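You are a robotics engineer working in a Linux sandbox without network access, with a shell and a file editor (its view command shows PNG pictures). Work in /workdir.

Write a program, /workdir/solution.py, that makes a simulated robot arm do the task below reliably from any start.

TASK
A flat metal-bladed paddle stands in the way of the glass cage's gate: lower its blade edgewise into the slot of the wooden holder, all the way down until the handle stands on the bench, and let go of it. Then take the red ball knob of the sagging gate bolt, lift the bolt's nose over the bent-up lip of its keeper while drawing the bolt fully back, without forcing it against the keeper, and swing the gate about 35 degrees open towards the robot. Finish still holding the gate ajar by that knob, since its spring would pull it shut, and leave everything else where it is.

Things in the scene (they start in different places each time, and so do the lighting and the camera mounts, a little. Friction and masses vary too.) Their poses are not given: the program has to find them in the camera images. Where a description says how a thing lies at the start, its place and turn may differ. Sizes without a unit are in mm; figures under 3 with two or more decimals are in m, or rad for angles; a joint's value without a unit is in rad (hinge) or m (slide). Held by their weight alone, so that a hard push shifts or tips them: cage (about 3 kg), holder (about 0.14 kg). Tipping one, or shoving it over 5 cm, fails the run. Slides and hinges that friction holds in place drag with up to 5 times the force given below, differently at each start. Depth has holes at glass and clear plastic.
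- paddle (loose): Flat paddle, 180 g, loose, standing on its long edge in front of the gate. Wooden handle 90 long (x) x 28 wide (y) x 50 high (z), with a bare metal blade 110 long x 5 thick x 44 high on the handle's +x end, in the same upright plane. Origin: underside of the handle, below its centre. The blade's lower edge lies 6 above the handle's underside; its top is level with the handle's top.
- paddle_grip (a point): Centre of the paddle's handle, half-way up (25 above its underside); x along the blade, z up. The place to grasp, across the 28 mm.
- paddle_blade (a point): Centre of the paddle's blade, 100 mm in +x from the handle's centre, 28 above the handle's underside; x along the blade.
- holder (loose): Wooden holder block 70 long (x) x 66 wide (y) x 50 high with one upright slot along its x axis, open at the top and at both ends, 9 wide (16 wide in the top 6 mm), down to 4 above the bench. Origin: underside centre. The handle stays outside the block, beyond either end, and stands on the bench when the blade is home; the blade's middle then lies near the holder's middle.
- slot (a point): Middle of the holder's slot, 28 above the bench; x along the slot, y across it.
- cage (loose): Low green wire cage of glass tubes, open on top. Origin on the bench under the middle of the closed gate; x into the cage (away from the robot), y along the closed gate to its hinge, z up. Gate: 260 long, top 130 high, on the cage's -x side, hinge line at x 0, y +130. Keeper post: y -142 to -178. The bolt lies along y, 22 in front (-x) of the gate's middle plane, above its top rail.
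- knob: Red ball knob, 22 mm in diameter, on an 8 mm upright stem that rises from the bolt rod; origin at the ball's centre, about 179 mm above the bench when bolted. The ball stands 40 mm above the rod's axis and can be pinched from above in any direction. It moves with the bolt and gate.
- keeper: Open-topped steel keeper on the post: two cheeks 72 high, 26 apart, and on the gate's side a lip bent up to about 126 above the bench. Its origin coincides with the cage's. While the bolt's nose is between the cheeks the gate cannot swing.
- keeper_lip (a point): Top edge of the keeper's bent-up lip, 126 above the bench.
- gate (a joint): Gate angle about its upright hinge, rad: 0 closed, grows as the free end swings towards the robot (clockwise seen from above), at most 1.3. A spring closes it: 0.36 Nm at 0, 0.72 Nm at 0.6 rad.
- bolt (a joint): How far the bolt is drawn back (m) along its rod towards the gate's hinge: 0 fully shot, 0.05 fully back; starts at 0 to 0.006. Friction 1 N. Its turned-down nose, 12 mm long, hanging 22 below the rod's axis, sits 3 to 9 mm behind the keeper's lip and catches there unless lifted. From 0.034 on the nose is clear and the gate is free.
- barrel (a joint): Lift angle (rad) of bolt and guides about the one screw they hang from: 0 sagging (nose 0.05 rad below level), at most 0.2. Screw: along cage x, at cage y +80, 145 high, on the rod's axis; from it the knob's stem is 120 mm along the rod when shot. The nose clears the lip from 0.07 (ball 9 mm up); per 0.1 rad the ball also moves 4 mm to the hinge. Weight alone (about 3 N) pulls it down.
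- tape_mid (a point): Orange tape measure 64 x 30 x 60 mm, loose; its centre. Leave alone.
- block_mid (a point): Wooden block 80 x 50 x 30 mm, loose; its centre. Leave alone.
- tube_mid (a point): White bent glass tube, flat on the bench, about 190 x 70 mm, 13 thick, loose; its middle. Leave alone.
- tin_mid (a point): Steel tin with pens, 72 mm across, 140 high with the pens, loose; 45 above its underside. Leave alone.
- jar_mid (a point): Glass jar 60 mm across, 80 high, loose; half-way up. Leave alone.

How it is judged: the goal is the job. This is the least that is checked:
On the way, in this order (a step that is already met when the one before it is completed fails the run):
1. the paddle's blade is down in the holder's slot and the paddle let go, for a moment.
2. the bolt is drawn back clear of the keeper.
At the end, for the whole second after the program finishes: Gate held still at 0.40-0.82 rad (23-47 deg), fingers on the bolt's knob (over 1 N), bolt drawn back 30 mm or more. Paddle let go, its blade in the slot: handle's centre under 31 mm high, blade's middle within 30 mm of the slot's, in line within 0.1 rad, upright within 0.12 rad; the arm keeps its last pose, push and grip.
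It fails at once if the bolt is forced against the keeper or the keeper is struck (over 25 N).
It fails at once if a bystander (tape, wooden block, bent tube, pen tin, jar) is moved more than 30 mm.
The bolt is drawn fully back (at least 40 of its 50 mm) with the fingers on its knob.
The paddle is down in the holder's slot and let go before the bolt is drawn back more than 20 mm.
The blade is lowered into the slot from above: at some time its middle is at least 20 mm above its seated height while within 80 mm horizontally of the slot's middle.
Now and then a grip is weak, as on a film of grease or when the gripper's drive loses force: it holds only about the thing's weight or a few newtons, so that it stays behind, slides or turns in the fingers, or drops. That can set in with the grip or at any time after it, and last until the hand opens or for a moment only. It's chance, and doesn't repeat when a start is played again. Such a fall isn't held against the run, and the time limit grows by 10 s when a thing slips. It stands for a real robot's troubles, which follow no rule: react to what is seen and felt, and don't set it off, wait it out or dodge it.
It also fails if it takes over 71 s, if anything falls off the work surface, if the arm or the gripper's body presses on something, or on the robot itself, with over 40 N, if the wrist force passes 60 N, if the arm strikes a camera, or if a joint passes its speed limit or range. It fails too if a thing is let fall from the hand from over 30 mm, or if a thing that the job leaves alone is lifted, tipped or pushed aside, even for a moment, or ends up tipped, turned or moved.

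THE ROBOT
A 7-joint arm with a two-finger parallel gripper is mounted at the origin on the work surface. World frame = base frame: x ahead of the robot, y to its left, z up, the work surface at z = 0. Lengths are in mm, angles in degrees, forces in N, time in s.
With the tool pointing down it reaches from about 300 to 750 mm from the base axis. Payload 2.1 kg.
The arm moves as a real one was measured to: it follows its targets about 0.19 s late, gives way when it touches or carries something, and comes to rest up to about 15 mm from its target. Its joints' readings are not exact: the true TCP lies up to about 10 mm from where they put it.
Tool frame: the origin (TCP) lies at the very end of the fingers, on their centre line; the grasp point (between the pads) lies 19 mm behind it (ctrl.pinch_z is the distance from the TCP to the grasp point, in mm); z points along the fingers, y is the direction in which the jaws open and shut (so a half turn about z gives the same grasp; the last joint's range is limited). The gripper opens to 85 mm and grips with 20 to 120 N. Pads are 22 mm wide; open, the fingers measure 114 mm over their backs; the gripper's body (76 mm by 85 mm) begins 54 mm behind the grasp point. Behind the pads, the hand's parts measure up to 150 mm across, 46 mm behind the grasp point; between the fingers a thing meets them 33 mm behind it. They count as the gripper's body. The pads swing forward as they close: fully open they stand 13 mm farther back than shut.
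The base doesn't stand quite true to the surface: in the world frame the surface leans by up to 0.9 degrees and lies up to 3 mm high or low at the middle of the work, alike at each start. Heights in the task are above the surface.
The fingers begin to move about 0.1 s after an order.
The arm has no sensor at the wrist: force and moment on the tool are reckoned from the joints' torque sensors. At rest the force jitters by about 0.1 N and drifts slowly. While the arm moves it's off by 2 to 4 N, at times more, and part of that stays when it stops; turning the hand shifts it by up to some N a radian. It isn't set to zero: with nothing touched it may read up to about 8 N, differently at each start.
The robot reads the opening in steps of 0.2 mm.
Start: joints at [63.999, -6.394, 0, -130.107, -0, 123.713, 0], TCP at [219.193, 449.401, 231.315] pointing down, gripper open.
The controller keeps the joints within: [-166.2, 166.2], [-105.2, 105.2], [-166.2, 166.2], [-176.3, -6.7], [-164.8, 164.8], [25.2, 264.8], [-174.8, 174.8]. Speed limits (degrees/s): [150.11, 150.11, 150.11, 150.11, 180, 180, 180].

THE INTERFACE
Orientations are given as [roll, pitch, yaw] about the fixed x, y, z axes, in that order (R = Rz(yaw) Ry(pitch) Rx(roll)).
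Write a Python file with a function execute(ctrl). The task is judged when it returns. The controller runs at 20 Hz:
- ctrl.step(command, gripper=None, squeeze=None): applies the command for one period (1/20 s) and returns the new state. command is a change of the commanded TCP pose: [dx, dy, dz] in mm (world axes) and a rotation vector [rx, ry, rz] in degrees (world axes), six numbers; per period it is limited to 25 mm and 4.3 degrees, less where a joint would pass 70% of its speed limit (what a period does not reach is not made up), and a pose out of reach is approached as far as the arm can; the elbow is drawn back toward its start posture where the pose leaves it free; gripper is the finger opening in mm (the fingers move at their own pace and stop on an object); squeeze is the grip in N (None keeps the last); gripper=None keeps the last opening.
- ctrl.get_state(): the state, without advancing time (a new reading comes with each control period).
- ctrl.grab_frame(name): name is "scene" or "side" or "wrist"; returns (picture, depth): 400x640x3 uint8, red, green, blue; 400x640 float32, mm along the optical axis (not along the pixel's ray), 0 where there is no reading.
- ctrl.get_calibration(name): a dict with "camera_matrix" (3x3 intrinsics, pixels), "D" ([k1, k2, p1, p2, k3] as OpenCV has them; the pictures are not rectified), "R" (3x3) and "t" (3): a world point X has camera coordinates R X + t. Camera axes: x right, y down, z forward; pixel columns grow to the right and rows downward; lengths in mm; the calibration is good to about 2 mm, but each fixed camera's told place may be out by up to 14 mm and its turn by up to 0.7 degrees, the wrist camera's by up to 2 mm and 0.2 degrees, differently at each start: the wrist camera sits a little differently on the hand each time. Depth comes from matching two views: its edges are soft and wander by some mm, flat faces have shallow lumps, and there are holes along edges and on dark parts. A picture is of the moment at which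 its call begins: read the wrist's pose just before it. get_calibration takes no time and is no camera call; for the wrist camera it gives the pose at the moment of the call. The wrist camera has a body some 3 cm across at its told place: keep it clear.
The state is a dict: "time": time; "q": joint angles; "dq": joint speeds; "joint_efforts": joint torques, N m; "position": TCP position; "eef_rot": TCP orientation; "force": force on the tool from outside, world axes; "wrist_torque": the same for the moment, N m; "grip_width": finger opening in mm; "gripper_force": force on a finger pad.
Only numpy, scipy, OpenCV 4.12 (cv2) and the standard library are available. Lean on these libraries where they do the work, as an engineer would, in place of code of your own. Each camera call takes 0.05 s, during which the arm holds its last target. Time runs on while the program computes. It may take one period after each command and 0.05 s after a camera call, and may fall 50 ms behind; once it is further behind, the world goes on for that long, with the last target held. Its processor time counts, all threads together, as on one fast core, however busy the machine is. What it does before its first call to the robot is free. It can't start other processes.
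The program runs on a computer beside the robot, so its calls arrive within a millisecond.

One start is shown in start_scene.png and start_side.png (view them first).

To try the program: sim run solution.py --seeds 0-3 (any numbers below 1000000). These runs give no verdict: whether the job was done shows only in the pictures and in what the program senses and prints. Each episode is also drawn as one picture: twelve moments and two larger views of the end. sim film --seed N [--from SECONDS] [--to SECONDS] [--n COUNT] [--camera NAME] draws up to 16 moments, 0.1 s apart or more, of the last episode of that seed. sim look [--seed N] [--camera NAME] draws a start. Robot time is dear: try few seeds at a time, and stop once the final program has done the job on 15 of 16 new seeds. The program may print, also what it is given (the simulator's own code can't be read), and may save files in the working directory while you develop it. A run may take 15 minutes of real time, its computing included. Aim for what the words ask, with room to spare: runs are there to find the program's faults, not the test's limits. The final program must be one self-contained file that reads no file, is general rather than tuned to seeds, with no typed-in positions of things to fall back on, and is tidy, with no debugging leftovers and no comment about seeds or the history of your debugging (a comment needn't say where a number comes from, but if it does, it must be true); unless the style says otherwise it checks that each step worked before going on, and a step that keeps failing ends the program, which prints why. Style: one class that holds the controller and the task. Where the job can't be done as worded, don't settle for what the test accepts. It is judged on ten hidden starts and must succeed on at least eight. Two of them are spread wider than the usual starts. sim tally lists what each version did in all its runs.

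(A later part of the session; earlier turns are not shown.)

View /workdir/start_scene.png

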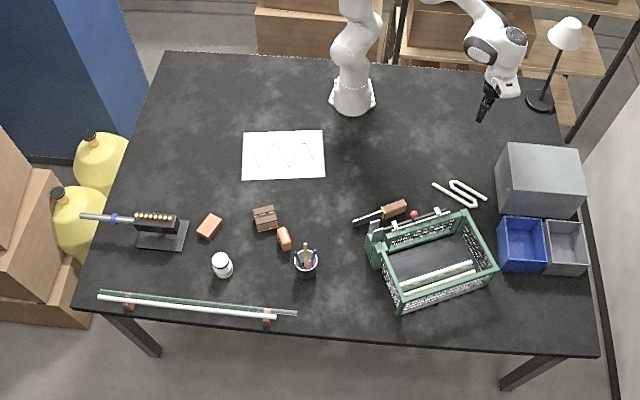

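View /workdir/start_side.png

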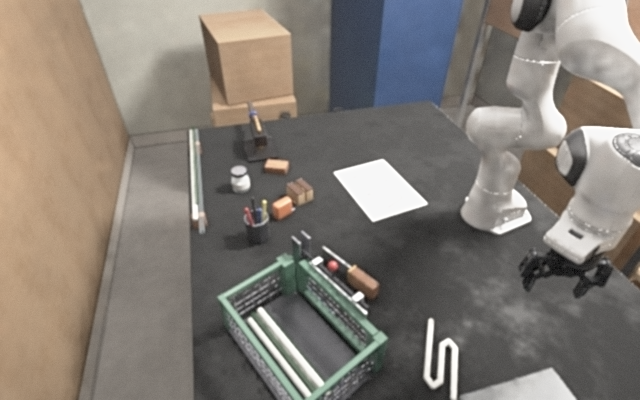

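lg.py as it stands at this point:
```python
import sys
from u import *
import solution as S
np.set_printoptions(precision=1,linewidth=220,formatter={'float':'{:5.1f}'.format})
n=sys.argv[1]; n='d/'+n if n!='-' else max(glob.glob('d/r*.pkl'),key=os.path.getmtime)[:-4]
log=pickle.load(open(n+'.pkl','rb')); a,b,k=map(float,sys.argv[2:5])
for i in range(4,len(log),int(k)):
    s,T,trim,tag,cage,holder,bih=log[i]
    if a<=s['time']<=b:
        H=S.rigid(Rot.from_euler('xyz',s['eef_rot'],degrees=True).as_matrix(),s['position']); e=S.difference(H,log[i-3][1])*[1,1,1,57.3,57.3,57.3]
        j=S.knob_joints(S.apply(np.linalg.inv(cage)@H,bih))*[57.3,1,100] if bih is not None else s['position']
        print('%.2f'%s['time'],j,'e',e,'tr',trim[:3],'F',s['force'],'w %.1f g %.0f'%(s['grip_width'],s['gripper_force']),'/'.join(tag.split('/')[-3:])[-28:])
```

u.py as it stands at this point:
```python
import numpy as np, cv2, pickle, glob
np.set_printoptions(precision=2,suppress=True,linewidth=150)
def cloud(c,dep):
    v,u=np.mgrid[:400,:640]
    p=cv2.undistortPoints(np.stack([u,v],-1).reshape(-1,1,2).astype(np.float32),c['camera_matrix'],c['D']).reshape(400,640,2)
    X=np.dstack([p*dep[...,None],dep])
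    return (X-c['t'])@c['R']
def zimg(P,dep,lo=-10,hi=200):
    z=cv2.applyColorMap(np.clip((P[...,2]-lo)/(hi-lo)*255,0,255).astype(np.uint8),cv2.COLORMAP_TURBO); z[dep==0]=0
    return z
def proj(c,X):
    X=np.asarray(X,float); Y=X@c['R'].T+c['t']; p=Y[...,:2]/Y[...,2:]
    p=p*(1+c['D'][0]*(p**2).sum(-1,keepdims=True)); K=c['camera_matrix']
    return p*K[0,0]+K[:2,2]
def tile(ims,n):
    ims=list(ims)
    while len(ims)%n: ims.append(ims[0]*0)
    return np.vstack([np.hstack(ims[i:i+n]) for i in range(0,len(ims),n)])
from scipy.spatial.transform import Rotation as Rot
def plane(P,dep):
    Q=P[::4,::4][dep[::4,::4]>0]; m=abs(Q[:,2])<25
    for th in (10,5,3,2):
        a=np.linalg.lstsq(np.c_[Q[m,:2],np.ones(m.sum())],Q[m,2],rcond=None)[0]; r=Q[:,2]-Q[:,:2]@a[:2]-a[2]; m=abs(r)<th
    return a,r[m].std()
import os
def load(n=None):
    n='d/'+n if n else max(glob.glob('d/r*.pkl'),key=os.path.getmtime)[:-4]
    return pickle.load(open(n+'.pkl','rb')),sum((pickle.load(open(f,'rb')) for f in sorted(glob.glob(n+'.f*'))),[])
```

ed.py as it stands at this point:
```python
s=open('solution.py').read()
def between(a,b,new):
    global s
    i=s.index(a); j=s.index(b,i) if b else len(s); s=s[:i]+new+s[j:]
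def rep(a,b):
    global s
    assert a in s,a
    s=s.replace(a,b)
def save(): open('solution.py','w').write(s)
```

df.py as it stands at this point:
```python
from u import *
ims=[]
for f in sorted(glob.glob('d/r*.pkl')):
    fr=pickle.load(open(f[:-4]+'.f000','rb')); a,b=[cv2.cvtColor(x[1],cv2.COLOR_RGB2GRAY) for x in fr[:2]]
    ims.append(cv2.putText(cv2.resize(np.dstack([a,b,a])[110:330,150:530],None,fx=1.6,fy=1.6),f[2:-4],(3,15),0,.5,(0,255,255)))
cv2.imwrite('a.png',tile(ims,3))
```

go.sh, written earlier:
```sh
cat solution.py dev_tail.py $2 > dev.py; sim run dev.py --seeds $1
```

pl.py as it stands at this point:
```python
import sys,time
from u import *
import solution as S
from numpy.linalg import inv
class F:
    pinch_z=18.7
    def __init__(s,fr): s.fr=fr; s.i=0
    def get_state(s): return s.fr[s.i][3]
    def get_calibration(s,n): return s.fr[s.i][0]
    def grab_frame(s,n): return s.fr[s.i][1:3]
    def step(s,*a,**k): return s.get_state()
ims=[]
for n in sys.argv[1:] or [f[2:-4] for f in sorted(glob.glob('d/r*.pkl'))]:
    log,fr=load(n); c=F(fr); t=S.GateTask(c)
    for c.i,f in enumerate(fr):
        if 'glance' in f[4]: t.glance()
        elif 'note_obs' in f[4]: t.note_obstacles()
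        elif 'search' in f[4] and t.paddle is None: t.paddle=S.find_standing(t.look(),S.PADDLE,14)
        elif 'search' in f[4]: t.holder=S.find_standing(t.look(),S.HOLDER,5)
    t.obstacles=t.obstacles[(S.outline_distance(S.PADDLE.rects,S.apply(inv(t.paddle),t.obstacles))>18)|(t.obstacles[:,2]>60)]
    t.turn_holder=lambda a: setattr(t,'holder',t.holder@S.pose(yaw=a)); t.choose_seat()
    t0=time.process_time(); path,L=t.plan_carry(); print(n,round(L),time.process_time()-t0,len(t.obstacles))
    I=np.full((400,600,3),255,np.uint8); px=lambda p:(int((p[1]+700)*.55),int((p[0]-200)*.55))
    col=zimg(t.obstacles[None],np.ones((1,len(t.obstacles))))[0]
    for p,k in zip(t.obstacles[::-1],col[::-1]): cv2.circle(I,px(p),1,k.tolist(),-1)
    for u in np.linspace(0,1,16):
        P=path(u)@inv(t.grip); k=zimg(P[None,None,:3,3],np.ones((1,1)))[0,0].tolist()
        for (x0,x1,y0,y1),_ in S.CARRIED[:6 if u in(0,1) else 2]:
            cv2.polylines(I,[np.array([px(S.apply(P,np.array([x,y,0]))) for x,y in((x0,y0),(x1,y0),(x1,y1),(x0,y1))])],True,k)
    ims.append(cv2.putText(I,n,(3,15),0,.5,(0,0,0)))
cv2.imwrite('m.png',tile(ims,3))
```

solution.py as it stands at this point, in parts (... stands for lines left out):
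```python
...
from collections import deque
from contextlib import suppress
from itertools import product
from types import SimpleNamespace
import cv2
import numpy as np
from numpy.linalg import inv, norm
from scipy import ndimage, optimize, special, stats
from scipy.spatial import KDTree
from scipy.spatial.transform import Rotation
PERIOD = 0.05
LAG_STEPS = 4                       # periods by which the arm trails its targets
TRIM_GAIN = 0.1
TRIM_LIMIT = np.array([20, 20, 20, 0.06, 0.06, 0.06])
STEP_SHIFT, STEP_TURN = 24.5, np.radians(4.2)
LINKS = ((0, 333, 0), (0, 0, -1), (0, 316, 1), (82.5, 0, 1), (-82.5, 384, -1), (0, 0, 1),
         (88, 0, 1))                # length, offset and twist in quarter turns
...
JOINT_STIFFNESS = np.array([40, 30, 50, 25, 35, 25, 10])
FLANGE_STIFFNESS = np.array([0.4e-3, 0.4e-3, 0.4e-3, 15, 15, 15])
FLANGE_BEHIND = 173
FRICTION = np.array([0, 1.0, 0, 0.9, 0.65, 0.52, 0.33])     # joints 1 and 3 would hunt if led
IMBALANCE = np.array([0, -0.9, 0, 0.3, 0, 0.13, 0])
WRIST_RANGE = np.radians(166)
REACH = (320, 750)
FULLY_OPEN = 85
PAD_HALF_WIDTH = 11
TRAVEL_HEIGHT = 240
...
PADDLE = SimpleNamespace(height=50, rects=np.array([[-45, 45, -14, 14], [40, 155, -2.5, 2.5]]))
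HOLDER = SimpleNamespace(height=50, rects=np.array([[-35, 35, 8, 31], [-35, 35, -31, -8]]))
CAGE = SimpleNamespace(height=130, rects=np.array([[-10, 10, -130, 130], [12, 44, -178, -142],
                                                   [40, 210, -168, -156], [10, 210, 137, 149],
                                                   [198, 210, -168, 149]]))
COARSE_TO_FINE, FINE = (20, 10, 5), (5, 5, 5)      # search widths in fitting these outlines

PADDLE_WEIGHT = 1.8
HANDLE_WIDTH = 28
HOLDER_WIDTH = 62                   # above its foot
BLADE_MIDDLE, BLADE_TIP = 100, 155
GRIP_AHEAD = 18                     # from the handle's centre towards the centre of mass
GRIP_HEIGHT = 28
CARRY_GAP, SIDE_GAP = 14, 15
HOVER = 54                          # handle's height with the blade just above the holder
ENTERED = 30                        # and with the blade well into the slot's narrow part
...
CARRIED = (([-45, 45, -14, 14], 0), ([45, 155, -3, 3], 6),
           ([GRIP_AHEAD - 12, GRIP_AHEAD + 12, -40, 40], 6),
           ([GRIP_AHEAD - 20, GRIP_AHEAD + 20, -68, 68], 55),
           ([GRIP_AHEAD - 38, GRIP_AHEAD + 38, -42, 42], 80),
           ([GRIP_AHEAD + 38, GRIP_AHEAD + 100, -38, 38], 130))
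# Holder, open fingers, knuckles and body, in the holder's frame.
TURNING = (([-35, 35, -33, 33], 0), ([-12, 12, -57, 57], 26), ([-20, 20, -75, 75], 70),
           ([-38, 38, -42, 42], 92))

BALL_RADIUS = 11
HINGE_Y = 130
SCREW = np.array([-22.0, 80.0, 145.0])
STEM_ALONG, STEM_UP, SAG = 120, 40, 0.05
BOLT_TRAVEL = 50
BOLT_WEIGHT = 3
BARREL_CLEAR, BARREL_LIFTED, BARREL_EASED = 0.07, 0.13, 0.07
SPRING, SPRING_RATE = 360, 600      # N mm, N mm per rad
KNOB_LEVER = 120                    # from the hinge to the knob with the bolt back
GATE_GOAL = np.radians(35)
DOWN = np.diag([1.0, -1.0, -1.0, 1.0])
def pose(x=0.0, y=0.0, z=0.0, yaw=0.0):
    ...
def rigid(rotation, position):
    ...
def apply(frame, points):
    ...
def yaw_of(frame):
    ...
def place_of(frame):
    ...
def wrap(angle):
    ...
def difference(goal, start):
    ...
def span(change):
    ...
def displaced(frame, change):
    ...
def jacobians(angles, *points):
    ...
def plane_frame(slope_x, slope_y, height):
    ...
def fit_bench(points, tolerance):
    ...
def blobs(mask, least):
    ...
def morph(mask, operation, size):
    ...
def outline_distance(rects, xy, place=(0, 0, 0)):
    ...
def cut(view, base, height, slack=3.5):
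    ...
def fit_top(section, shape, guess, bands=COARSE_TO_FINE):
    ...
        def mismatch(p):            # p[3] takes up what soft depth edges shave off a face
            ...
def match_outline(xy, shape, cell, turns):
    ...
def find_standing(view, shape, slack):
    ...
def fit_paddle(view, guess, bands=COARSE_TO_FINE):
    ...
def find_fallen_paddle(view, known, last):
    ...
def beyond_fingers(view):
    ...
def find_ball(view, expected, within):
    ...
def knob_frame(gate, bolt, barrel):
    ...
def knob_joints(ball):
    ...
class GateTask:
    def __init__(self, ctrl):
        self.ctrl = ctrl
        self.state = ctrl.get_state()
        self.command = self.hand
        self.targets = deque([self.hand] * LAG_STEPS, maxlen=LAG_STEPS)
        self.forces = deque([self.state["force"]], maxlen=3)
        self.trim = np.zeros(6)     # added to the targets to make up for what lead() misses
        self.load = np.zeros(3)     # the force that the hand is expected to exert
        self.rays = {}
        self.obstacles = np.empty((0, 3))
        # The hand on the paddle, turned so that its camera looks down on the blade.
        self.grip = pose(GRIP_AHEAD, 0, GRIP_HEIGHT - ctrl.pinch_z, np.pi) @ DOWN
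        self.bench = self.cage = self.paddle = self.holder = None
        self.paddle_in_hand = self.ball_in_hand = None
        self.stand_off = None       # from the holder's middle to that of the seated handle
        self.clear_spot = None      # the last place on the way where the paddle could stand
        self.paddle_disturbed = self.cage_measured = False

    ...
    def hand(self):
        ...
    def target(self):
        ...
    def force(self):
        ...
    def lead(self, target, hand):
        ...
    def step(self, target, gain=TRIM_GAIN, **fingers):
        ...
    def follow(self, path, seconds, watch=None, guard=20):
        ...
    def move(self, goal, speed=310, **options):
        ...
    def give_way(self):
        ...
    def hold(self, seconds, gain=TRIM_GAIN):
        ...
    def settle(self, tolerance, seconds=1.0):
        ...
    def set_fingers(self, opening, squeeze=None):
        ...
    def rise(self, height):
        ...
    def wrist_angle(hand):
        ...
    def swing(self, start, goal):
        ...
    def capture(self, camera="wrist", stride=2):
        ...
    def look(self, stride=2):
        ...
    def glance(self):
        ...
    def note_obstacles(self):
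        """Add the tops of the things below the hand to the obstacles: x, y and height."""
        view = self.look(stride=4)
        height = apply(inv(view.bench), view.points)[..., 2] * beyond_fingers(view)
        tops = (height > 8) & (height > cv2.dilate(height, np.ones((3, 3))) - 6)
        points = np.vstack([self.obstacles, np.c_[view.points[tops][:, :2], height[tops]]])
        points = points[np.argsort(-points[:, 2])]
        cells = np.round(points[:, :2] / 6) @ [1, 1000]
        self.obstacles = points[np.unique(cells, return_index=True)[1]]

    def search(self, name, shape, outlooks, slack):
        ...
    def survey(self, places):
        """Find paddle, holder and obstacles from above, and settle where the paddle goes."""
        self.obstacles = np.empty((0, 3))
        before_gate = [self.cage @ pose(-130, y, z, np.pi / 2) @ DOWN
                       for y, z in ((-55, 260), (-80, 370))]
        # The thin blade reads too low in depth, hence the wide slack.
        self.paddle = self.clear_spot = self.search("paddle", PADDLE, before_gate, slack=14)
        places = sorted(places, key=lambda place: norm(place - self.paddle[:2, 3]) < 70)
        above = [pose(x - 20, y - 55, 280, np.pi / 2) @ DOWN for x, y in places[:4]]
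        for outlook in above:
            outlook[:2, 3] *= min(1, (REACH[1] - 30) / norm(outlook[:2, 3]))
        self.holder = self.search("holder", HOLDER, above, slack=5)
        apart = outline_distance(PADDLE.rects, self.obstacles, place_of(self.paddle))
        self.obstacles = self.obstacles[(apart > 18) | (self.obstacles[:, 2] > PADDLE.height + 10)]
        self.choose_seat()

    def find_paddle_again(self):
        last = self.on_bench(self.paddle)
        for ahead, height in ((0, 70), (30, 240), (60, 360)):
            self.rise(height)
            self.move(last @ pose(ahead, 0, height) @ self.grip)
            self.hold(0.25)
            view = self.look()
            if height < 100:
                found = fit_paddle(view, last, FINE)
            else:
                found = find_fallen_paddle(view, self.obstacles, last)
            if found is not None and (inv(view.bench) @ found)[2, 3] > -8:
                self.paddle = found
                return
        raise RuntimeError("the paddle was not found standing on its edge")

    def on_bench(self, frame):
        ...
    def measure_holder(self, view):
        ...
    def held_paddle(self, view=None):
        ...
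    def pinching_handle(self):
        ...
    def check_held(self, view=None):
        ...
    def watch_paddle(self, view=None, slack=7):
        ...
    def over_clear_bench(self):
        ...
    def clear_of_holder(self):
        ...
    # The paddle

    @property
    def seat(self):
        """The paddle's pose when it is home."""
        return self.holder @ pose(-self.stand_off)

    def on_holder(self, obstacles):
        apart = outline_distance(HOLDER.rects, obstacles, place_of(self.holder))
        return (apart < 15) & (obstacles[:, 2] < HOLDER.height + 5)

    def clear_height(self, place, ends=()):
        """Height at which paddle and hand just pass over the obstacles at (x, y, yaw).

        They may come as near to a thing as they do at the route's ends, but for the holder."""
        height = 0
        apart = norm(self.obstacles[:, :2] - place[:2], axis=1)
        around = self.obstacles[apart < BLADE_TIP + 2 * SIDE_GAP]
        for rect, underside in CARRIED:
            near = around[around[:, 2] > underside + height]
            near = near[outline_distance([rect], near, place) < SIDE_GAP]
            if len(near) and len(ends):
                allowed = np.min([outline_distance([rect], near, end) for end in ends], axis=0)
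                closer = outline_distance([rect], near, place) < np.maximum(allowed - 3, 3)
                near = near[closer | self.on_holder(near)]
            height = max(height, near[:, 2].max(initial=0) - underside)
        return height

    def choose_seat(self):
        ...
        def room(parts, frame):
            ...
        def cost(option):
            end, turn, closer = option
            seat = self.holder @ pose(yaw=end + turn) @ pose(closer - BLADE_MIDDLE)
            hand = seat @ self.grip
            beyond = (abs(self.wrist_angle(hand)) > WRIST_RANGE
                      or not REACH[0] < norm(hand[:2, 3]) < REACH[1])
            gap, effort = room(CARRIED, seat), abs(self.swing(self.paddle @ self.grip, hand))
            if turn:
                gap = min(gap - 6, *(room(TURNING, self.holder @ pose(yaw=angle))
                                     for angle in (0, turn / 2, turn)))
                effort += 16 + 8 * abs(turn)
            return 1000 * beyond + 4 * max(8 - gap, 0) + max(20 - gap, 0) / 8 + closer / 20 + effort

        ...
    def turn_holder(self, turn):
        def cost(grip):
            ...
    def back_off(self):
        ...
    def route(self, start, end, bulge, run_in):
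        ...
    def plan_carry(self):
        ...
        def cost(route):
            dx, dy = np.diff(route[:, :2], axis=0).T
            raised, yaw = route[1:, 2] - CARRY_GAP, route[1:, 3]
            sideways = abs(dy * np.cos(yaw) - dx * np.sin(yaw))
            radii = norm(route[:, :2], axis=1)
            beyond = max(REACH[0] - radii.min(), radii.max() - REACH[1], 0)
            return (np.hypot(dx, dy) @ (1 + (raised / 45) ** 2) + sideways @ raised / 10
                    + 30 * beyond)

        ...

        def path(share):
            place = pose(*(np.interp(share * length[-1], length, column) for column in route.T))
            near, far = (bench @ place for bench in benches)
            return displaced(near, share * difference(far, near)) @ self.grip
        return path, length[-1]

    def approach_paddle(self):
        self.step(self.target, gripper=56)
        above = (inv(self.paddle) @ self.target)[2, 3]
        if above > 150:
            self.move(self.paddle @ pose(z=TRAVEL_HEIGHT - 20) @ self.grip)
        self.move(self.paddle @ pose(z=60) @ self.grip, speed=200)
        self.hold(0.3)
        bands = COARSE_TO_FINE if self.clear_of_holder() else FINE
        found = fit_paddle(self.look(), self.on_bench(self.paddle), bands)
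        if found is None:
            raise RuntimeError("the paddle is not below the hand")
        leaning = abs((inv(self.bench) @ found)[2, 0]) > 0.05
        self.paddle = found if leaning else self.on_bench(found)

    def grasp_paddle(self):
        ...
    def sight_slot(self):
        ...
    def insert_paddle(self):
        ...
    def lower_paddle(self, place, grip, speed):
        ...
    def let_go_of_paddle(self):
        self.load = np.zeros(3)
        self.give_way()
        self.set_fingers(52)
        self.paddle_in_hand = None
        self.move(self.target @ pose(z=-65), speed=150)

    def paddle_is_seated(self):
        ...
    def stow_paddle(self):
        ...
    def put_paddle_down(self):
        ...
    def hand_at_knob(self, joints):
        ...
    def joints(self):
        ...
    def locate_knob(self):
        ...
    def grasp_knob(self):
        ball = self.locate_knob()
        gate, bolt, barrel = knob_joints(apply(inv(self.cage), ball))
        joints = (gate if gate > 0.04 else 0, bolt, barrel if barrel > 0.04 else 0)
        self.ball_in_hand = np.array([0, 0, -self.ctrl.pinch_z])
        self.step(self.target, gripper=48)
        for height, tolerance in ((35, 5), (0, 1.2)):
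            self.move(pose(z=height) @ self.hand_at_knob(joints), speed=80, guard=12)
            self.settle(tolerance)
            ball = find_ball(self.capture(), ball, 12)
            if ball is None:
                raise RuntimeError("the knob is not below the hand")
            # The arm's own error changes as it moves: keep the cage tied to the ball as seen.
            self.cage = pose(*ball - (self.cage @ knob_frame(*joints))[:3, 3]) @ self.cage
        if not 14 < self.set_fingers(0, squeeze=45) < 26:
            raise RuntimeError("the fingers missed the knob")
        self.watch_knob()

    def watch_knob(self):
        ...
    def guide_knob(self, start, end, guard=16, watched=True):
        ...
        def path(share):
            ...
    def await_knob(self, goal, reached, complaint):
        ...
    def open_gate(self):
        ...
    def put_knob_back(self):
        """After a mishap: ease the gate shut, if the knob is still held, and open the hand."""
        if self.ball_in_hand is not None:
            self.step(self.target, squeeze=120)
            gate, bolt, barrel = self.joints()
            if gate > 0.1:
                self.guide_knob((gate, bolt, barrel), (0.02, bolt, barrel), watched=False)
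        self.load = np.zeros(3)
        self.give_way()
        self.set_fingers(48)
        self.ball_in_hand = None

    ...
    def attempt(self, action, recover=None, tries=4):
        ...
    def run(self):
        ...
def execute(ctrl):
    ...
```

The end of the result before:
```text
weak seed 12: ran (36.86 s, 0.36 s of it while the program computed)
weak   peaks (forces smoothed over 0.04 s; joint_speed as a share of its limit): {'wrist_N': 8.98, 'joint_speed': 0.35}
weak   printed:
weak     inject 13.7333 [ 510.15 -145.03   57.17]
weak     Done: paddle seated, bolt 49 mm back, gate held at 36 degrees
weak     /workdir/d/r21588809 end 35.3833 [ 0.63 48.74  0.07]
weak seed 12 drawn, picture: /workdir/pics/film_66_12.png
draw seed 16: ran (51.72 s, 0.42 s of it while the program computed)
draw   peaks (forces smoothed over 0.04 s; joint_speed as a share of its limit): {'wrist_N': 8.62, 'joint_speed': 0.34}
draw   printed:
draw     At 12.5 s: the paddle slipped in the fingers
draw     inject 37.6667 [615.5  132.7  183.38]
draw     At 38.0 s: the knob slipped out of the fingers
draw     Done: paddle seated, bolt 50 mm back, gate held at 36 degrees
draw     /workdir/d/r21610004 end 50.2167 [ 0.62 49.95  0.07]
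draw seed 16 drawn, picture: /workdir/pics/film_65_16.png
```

```bash
cd /workdir; python3 pl.py r21389897 r21452036 r21511472; grep held_p d/r21610004.txt | head -12; python3 lg.py r21610004 11.8 14 2 | cut -c1-175
```

View /workdir/m.png

```text
r21389897 1139 0.21471630500000005 2483
r21452036 665 0.07830475999999997 1964
r21511472 988 0.1487654439999999 2772
9.72 held_paddle [  19.55   -0.46    8.75 -180.     -0.26  179.49]
10.02 held_paddle [  19.47   -0.27    8.79 -180.     -0.24  179.62]
10.42 held_paddle [  19.46   -0.35    8.69 -180.     -0.23  179.54]
10.72 held_paddle [  19.51   -0.42    8.83 -180.     -0.11  179.48]
11.02 held_paddle [  19.86   -0.25    8.6  -180.     -0.37  179.62]
11.32 held_paddle [  19.58   -0.28    8.62 -180.     -0.31  179.6 ]
11.62 held_paddle [  19.57   -0.34    8.61 -180.     -0.28  179.57]
11.92 held_paddle [  19.64   -0.31    8.68 -180.     -0.23  179.61]
12.22 held_paddle [  19.36   -0.48    9.44 -180.     -0.54  179.51]
12.52 held_paddle [  20.32   -0.41   13.62 -179.99   -1.68  179.57]
12.82 held_paddle [  20.21   -0.39   13.9  -179.99   -1.65  179.59]
13.42 held_paddle [  19.74   -0.44   13.96 -179.99   -1.55  179.53]
11.82 [416.7 -30.2  23.9] e [  3.6   4.3   0.1  -0.3   0.4   0.1] tr [  0.9   0.2   1.6] F [  1.4   0.4  -0.3] w 27.4 g 59 stow_paddle/follow
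11.97 [411.5 -62.7  26.2] e [  0.5  -2.0   2.4  -0.3   0.1   0.1] tr [  0.9   0.2   1.6] F [  3.1   0.4  -0.8] w 27.4 g 59 stow_paddle/follow
12.07 [410.5 -79.8  28.6] e [ -3.5   1.2   1.7  -0.4  -0.0  -0.2] tr [  0.9   0.2   1.6] F [  0.7   0.2  -0.0] w 27.4 g 59 stow_paddle/follow
12.17 [412.6 -88.2  33.8] e [ -2.2  -0.8  -3.3  -0.3   0.1  -0.3] tr [  0.9   0.2   1.6] F [  3.9   1.8  -1.5] w 27.9 g 18 stow_paddle/follow
12.32 [418.1 -93.2  46.2] e [  2.5   0.6  -0.8  -0.1  -0.0  -0.2] tr [  0.9   0.2   1.6] F [  1.6   1.0  -2.2] w 27.2 g 63 stow_paddle/follow
12.42 [420.1 -95.8  54.5] e [  3.7   4.1  -2.2  -0.1  -0.1  -0.0] tr [  0.9   0.2   1.6] F [  2.3   1.2  -2.4] w 27.2 g 63 stow_paddle/follow
12.57 [421.6 -104.3  66.7] e [  4.4   1.4   0.8  -0.1  -0.2   0.1] tr [  0.9   0.2   1.6] F [  3.1   1.1  -2.9] w 26.6 g 118 put_paddle_down
12.67 [422.4 -113.7  72.1] e [  2.8   7.8   2.6  -0.1  -0.4   0.0] tr [  0.8  -0.2   1.6] F [  3.3  -0.5  -0.5] w 26.6 g 118 put_paddle_down/hold
12.77 [422.0 -119.4  73.4] e [  2.4   2.0   3.9  -0.1  -0.4  -0.1] tr [  0.5  -0.8   1.2] F [  3.2  -2.4  -1.2] w 26.6 g 118 put_paddle_down/hold
12.92 [420.7 -121.3  71.8] e [  1.1   0.2   2.3  -0.1  -0.2  -0.1] tr [  0.2  -1.0   0.6] F [  2.6   2.0   0.1] w 26.6 g 118 rise/move/follow
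13.02 [420.0 -121.2  70.7] e [  0.4   0.3   1.1  -0.1  -0.1  -0.1] tr [ -0.0  -1.0   0.2] F [  2.1   0.6  -1.5] w 26.6 g 118 rise/move/follow
13.12 [419.8 -121.1  70.7] e [  0.2   0.4  -0.3  -0.1  -0.0  -0.1] tr [ -0.1  -1.1   0.1] F [  3.2   0.3  -1.6] w 26.6 g 118 rise/move/follow
13.22 [419.6 -121.0  71.3] e [  0.0   0.4  -1.0  -0.1   0.0  -0.0] tr [ -0.1  -1.2   0.2] F [  3.3  -0.7  -0.2] w 26.6 g 118 put_paddle_down/move/follow
13.32 [419.4 -120.4  72.1] e [  0.1   0.2  -0.5  -0.1  -0.0   0.0] tr [ -0.1  -1.2   0.3] F [  3.6   0.0  -0.8] w 26.6 g 118 put_paddle_down/move/follow
13.47 [416.9 -114.3  72.1] e [ -0.5   0.5  -0.4  -0.0   0.1   0.2] tr [ -0.1  -1.2   0.3] F [  2.9  -0.7   0.4] w 26.6 g 118 put_paddle_down/move/follow
13.57 [414.5 -107.9  71.8] e [  0.0  -1.8  -0.4  -0.0   0.2   0.3] tr [ -0.1  -1.2   0.3] F [  3.3  -1.4   0.7] w 26.6 g 118 put_paddle_down/move/follow
13.67 [412.0 -101.1  71.6] e [  0.5  -3.9  -0.4  -0.0   0.3   0.3] tr [ -0.1  -1.2   0.3] F [  2.4  -0.6  -0.4] w 26.6 g 118 put_paddle_down/move/follow
13.87 [408.1 -91.9  71.9] e [ -1.4  -0.4  -0.0  -0.0   0.3   0.3] tr [ -0.1  -0.6   0.3] F [  2.5   0.1  -1.5] w 26.6 g 118 lower_paddle/move/follow
13.97 [407.7 -91.3  71.9] e [ -1.6  -0.7   0.3  -0.0   0.2   0.2] tr [  0.1  -0.3   0.3] F [  3.5  -1.4   0.0] w 26.6 g 118 lower_paddle/move/follow
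```

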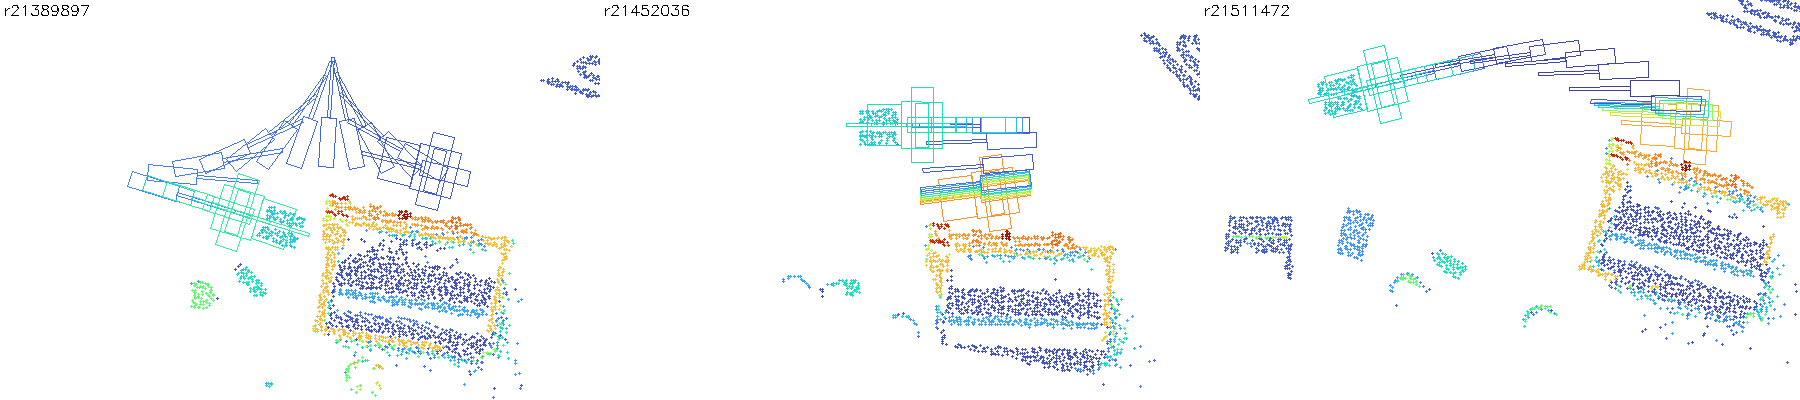

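```bash
cd /workdir; python3 -c "
from u import *
import solution as S
for n in ('r21511472',):
  log,fr=load(n); seen=set()
  for c,im,dep,s,t in fr[2:]:
    w=round(s['grip_width'])
    if w in seen: continue
    seen.add(w); T=(cloud(c,dep)-s['position'])@Rot.from_euler('xyz',s['eef_rot'],degrees=True).as_matrix()
    m=S.morph((dep>0)&(T[...,2]<-45)&(abs(T[...,0])<25),cv2.MORPH_ERODE,3); q=T[m]
    print(w,q[np.argsort(q[:,1])[[20,-20]]].ravel())
for n in ('r21511472','r21452036'):
  log,fr=load(n); F=np.array([l[0]['force'] for l in log if 'approach' in l[3] or 'grasp_paddle/move' in l[3]]); print(np.abs(F-np.median(F,0)).max(0))
"
```

```text
85 [ -7.83 -64.73 -57.62 -11.68  74.17 -60.59]
56 [-11.68 -61.29 -61.46  -2.56 102.47 -62.25]
27 [-10.46 -55.7  -64.9   -3.56 104.02 -59.57]
52 [-12.35 -58.89 -65.33 -12.95  60.65 -69.68]
48 [-12.01 -58.19 -63.59 -12.92  59.32 -68.26]
19 [-11.52 -54.83 -70.24 -11.89  53.34 -69.67]
[2.03 2.47 2.75]
[1.72 3.62 2.18]
```

```bash
cd /workdir; python3 - <<'E'
from ed import *
rep("""        self.obstacles = np.empty((0, 3))
        # The hand on""","""        self.obstacles = np.empty((0, 3))
        self.seen = np.empty((0, 2))
        # The hand on""")
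rep("""        self.obstacles = points[np.unique(cells, return_index=True)[1]]
""","""        self.obstacles = points[np.unique(cells, return_index=True)[1]]
        self.seen = np.vstack([self.seen, view.points[::3, ::3, :2][usable[::3, ::3]]])
""")
rep("""        height = apply(inv(view.bench), view.points)[..., 2] * beyond_fingers(view)
""","""        usable = beyond_fingers(view)
        height = apply(inv(view.bench), view.points)[..., 2] * usable
""")
rep("    def on_holder(",'''    def unseen(self, places):
        """Whether the paddle or the fingers, at any of some (x, y, yaw), leave the surveyed bench."""
        probes = np.array([[-45 - 2 * SIDE_GAP, 0, 0], [BLADE_TIP + SIDE_GAP, 0, 0],
                           [GRIP_AHEAD, 40 + 2 * SIDE_GAP, 0], [GRIP_AHEAD, -40 - 2 * SIDE_GAP, 0]])
        points = np.vstack([apply(pose(x, y, 0, yaw), probes) for x, y, yaw in places])
        return self.surveyed.query(points[:, :2])[0].max() > 22

    def on_holder(''')
rep("        self.choose_seat()\n","        self.surveyed = KDTree(self.seen)\n        self.choose_seat()\n")
rep("self.bench = self.cage = self.paddle = self.holder = None","self.surveyed = self.bench = self.cage = self.paddle = self.holder = None")
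rep("                    + 30 * beyond)","                    + 30 * beyond + 5000 * self.unseen(route[:, [0, 1, 3]]))")
rep("""            return 1000 * beyond + 4 * max(8 - gap, 0) + max(20 - gap, 0) / 8 + closer / 20 + effort""","""            crowding = 4 * max(8 - gap, 0) + max(20 - gap, 0) / 8
            return 1000 * beyond + 30 * self.unseen([place_of(seat)]) + crowding + closer / 20 + effort""")
rep("pose(x - 20, y - 55, 280, np.pi / 2)","pose(x - 40, y - 75, 280, np.pi / 2)")
rep("< np.maximum(allowed - 3, 3)","< allowed - 3")
rep("    def approach_paddle(self):\n",'''    def off_the_bolt(self, share=1):
        """A shift away from the gate for a hand whose knuckles would graze the bolt."""
        x, y, _ = apply(inv(self.cage) @ self.paddle, self.grip[:3, 3])
        needed = np.clip(x + 125, 0, 12) if x < 0 and abs(y) < HINGE_Y else 0
        return pose(*-share * needed * self.cage[:3, 0])

    def approach_paddle(self):
''')
rep("self.move(self.paddle @ pose(z=TRAVEL_HEIGHT - 20) @ self.grip)","self.move(self.off_the_bolt(2) @ self.paddle @ pose(z=TRAVEL_HEIGHT - 20) @ self.grip)")
rep("self.move(self.paddle @ pose(z=60) @ self.grip","self.move(self.off_the_bolt() @ self.paddle @ pose(z=60) @ self.grip")
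rep("self.move(self.target @ pose(z=-65), speed=150)","self.move(self.off_the_bolt() @ self.target @ pose(z=-65), speed=130)")
rep("self.move(last @ pose(ahead","self.move(self.off_the_bolt() @ last @ pose(ahead")
rep("self.set_fingers(52)","self.set_fingers(HANDLE_OPENING)"); rep("gripper=56","gripper=HANDLE_OPENING")
rep("HANDLE_WIDTH = 28\n","HANDLE_WIDTH, HANDLE_OPENING = 28, 55\n")
rep("gripper=48","gripper=KNOB_OPENING"); rep("set_fingers(48)","set_fingers(KNOB_OPENING)"); rep("BALL_RADIUS = 11\n","BALL_RADIUS, KNOB_OPENING = 11, 48\n")
rep("""            return 1000 * beyond + 30 * self.unseen([place_of(seat)]) + crowding + closer / 20 + effort""","""            return (1000 * beyond + 30 * self.unseen([place_of(seat)]) + crowding + closer / 20
                    + effort)""")
rep("Whether the paddle or the fingers, at any of some (x, y, yaw), leave the surveyed bench.","Whether paddle or fingers, at any of some (x, y, yaw), leave the surveyed bench.")
save()
E
sed -i 's/^    t.turn_holder=/    t.surveyed=S.KDTree(t.seen); t.turn_holder=/; s/^    col=zimg/    for p in t.seen[::3]: cv2.circle(I,px(p),2,(235,235,235),-1)\n&/; s/print(n,round(L)/print(n,t.unseen([S.place_of(path(u)@inv(t.grip)) for u in np.linspace(0,1,40)]),[t.unseen([S.place_of(t.holder@S.pose(yaw=a)@S.pose(-100))]) for a in (0,np.pi)],round(L)/' pl.py
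rm d/r*; sh go.sh 23,40,46,47 | grep -v -e drawn -e printed; python3 st.py 4; python3 df.py; python3 pl.py; awk 'length>100' solution.py
```

View /workdir/m.png

View /workdir/a.png

```text
seed 23: ran (51.97 s, 0.62 s of it while the program computed)
  peaks (forces smoothed over 0.04 s; joint_speed as a share of its limit): {'wrist_N': 8.58, 'joint_speed': 0.35}
    No room at either end: turning the holder by -50 degrees
    Done: paddle seated, bolt 50 mm back, gate held at 36 degrees
    /workdir/d/r21960479 end 50.4833 [ 0.62 49.68  0.07]
seed 40: ran (44.58 s, 0.53 s of it while the program computed)
  peaks (forces smoothed over 0.04 s; joint_speed as a share of its limit): {'wrist_N': 8.42, 'joint_speed': 0.35}
    Done: paddle seated, bolt 49 mm back, gate held at 36 degrees
    /workdir/d/r21988193 end 43.1083 [ 0.62 49.07  0.06]
seed 46: ran (34.52 s, 0.42 s of it while the program computed)
  peaks (forces smoothed over 0.04 s; joint_speed as a share of its limit): {'wrist_N': 8.54, 'joint_speed': 0.36}
    Done: paddle seated, bolt 49 mm back, gate held at 36 degrees
    /workdir/d/r21934641 end 32.9667 [ 0.62 48.84  0.06]
seed 47: ran (45.03 s, 0.53 s of it while the program computed)
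  peaks (forces smoothed over 0.04 s; joint_speed as a share of its limit): {'wrist_N': 11.08, 'joint_speed': 0.37}
    Done: paddle seated, bolt 49 mm back, gate held at 36 degrees
    /workdir/d/r21995954 end 43.5333 [ 0.63 49.14  0.07]
4 run
r21934641 entry [ -0.1  -0.2] all 0.8 Fz 1.2 carry z [ 20.6  29.9  72.3] q7 -115 0 grip in cage [-104.4 -60.8] 10 bolt 2.4..49.0 barrel 0.14-0.16 gate -0.003
r21960479 entry [  0.1   0.2] all 1.4 Fz 2.7 carry z [ 24.5  30.4  76.1] q7 -128 118 grip in cage [-122.4   1.3] -9 bolt 3.0..49.8 barrel 0.14-0.15 gate -0.001
r21988193 entry [  0.1   0.2] all 0.9 Fz 3.1 carry z [ 24.1  33.0 206.6] q7 -116 87 grip in cage [-118.6   6.7] -5 bolt 1.1..49.7 barrel 0.13-0.14 gate -0.002
r21995954 entry [  0.0   0.1] all 0.8 Fz 2.0 carry z [ 14.4  69.9 142.2] q7 -154 0 grip in cage [-103.8 -41.6] 13 bolt 0.8..49.3 barrel 0.14-0.14 gate -0.003
r21934641 False [np.False_, np.False_] 369 0.08653637599999997 1979
No room at either end: turning the holder by -50 degrees
r21960479 False [np.False_, np.False_] 1268 0.2787144530000001 2639
r21988193 False [np.False_, np.False_] 1449 0.24860122199999957 2500
r21995954 False [np.False_, np.False_] 917 0.17527034500000038 2762
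```

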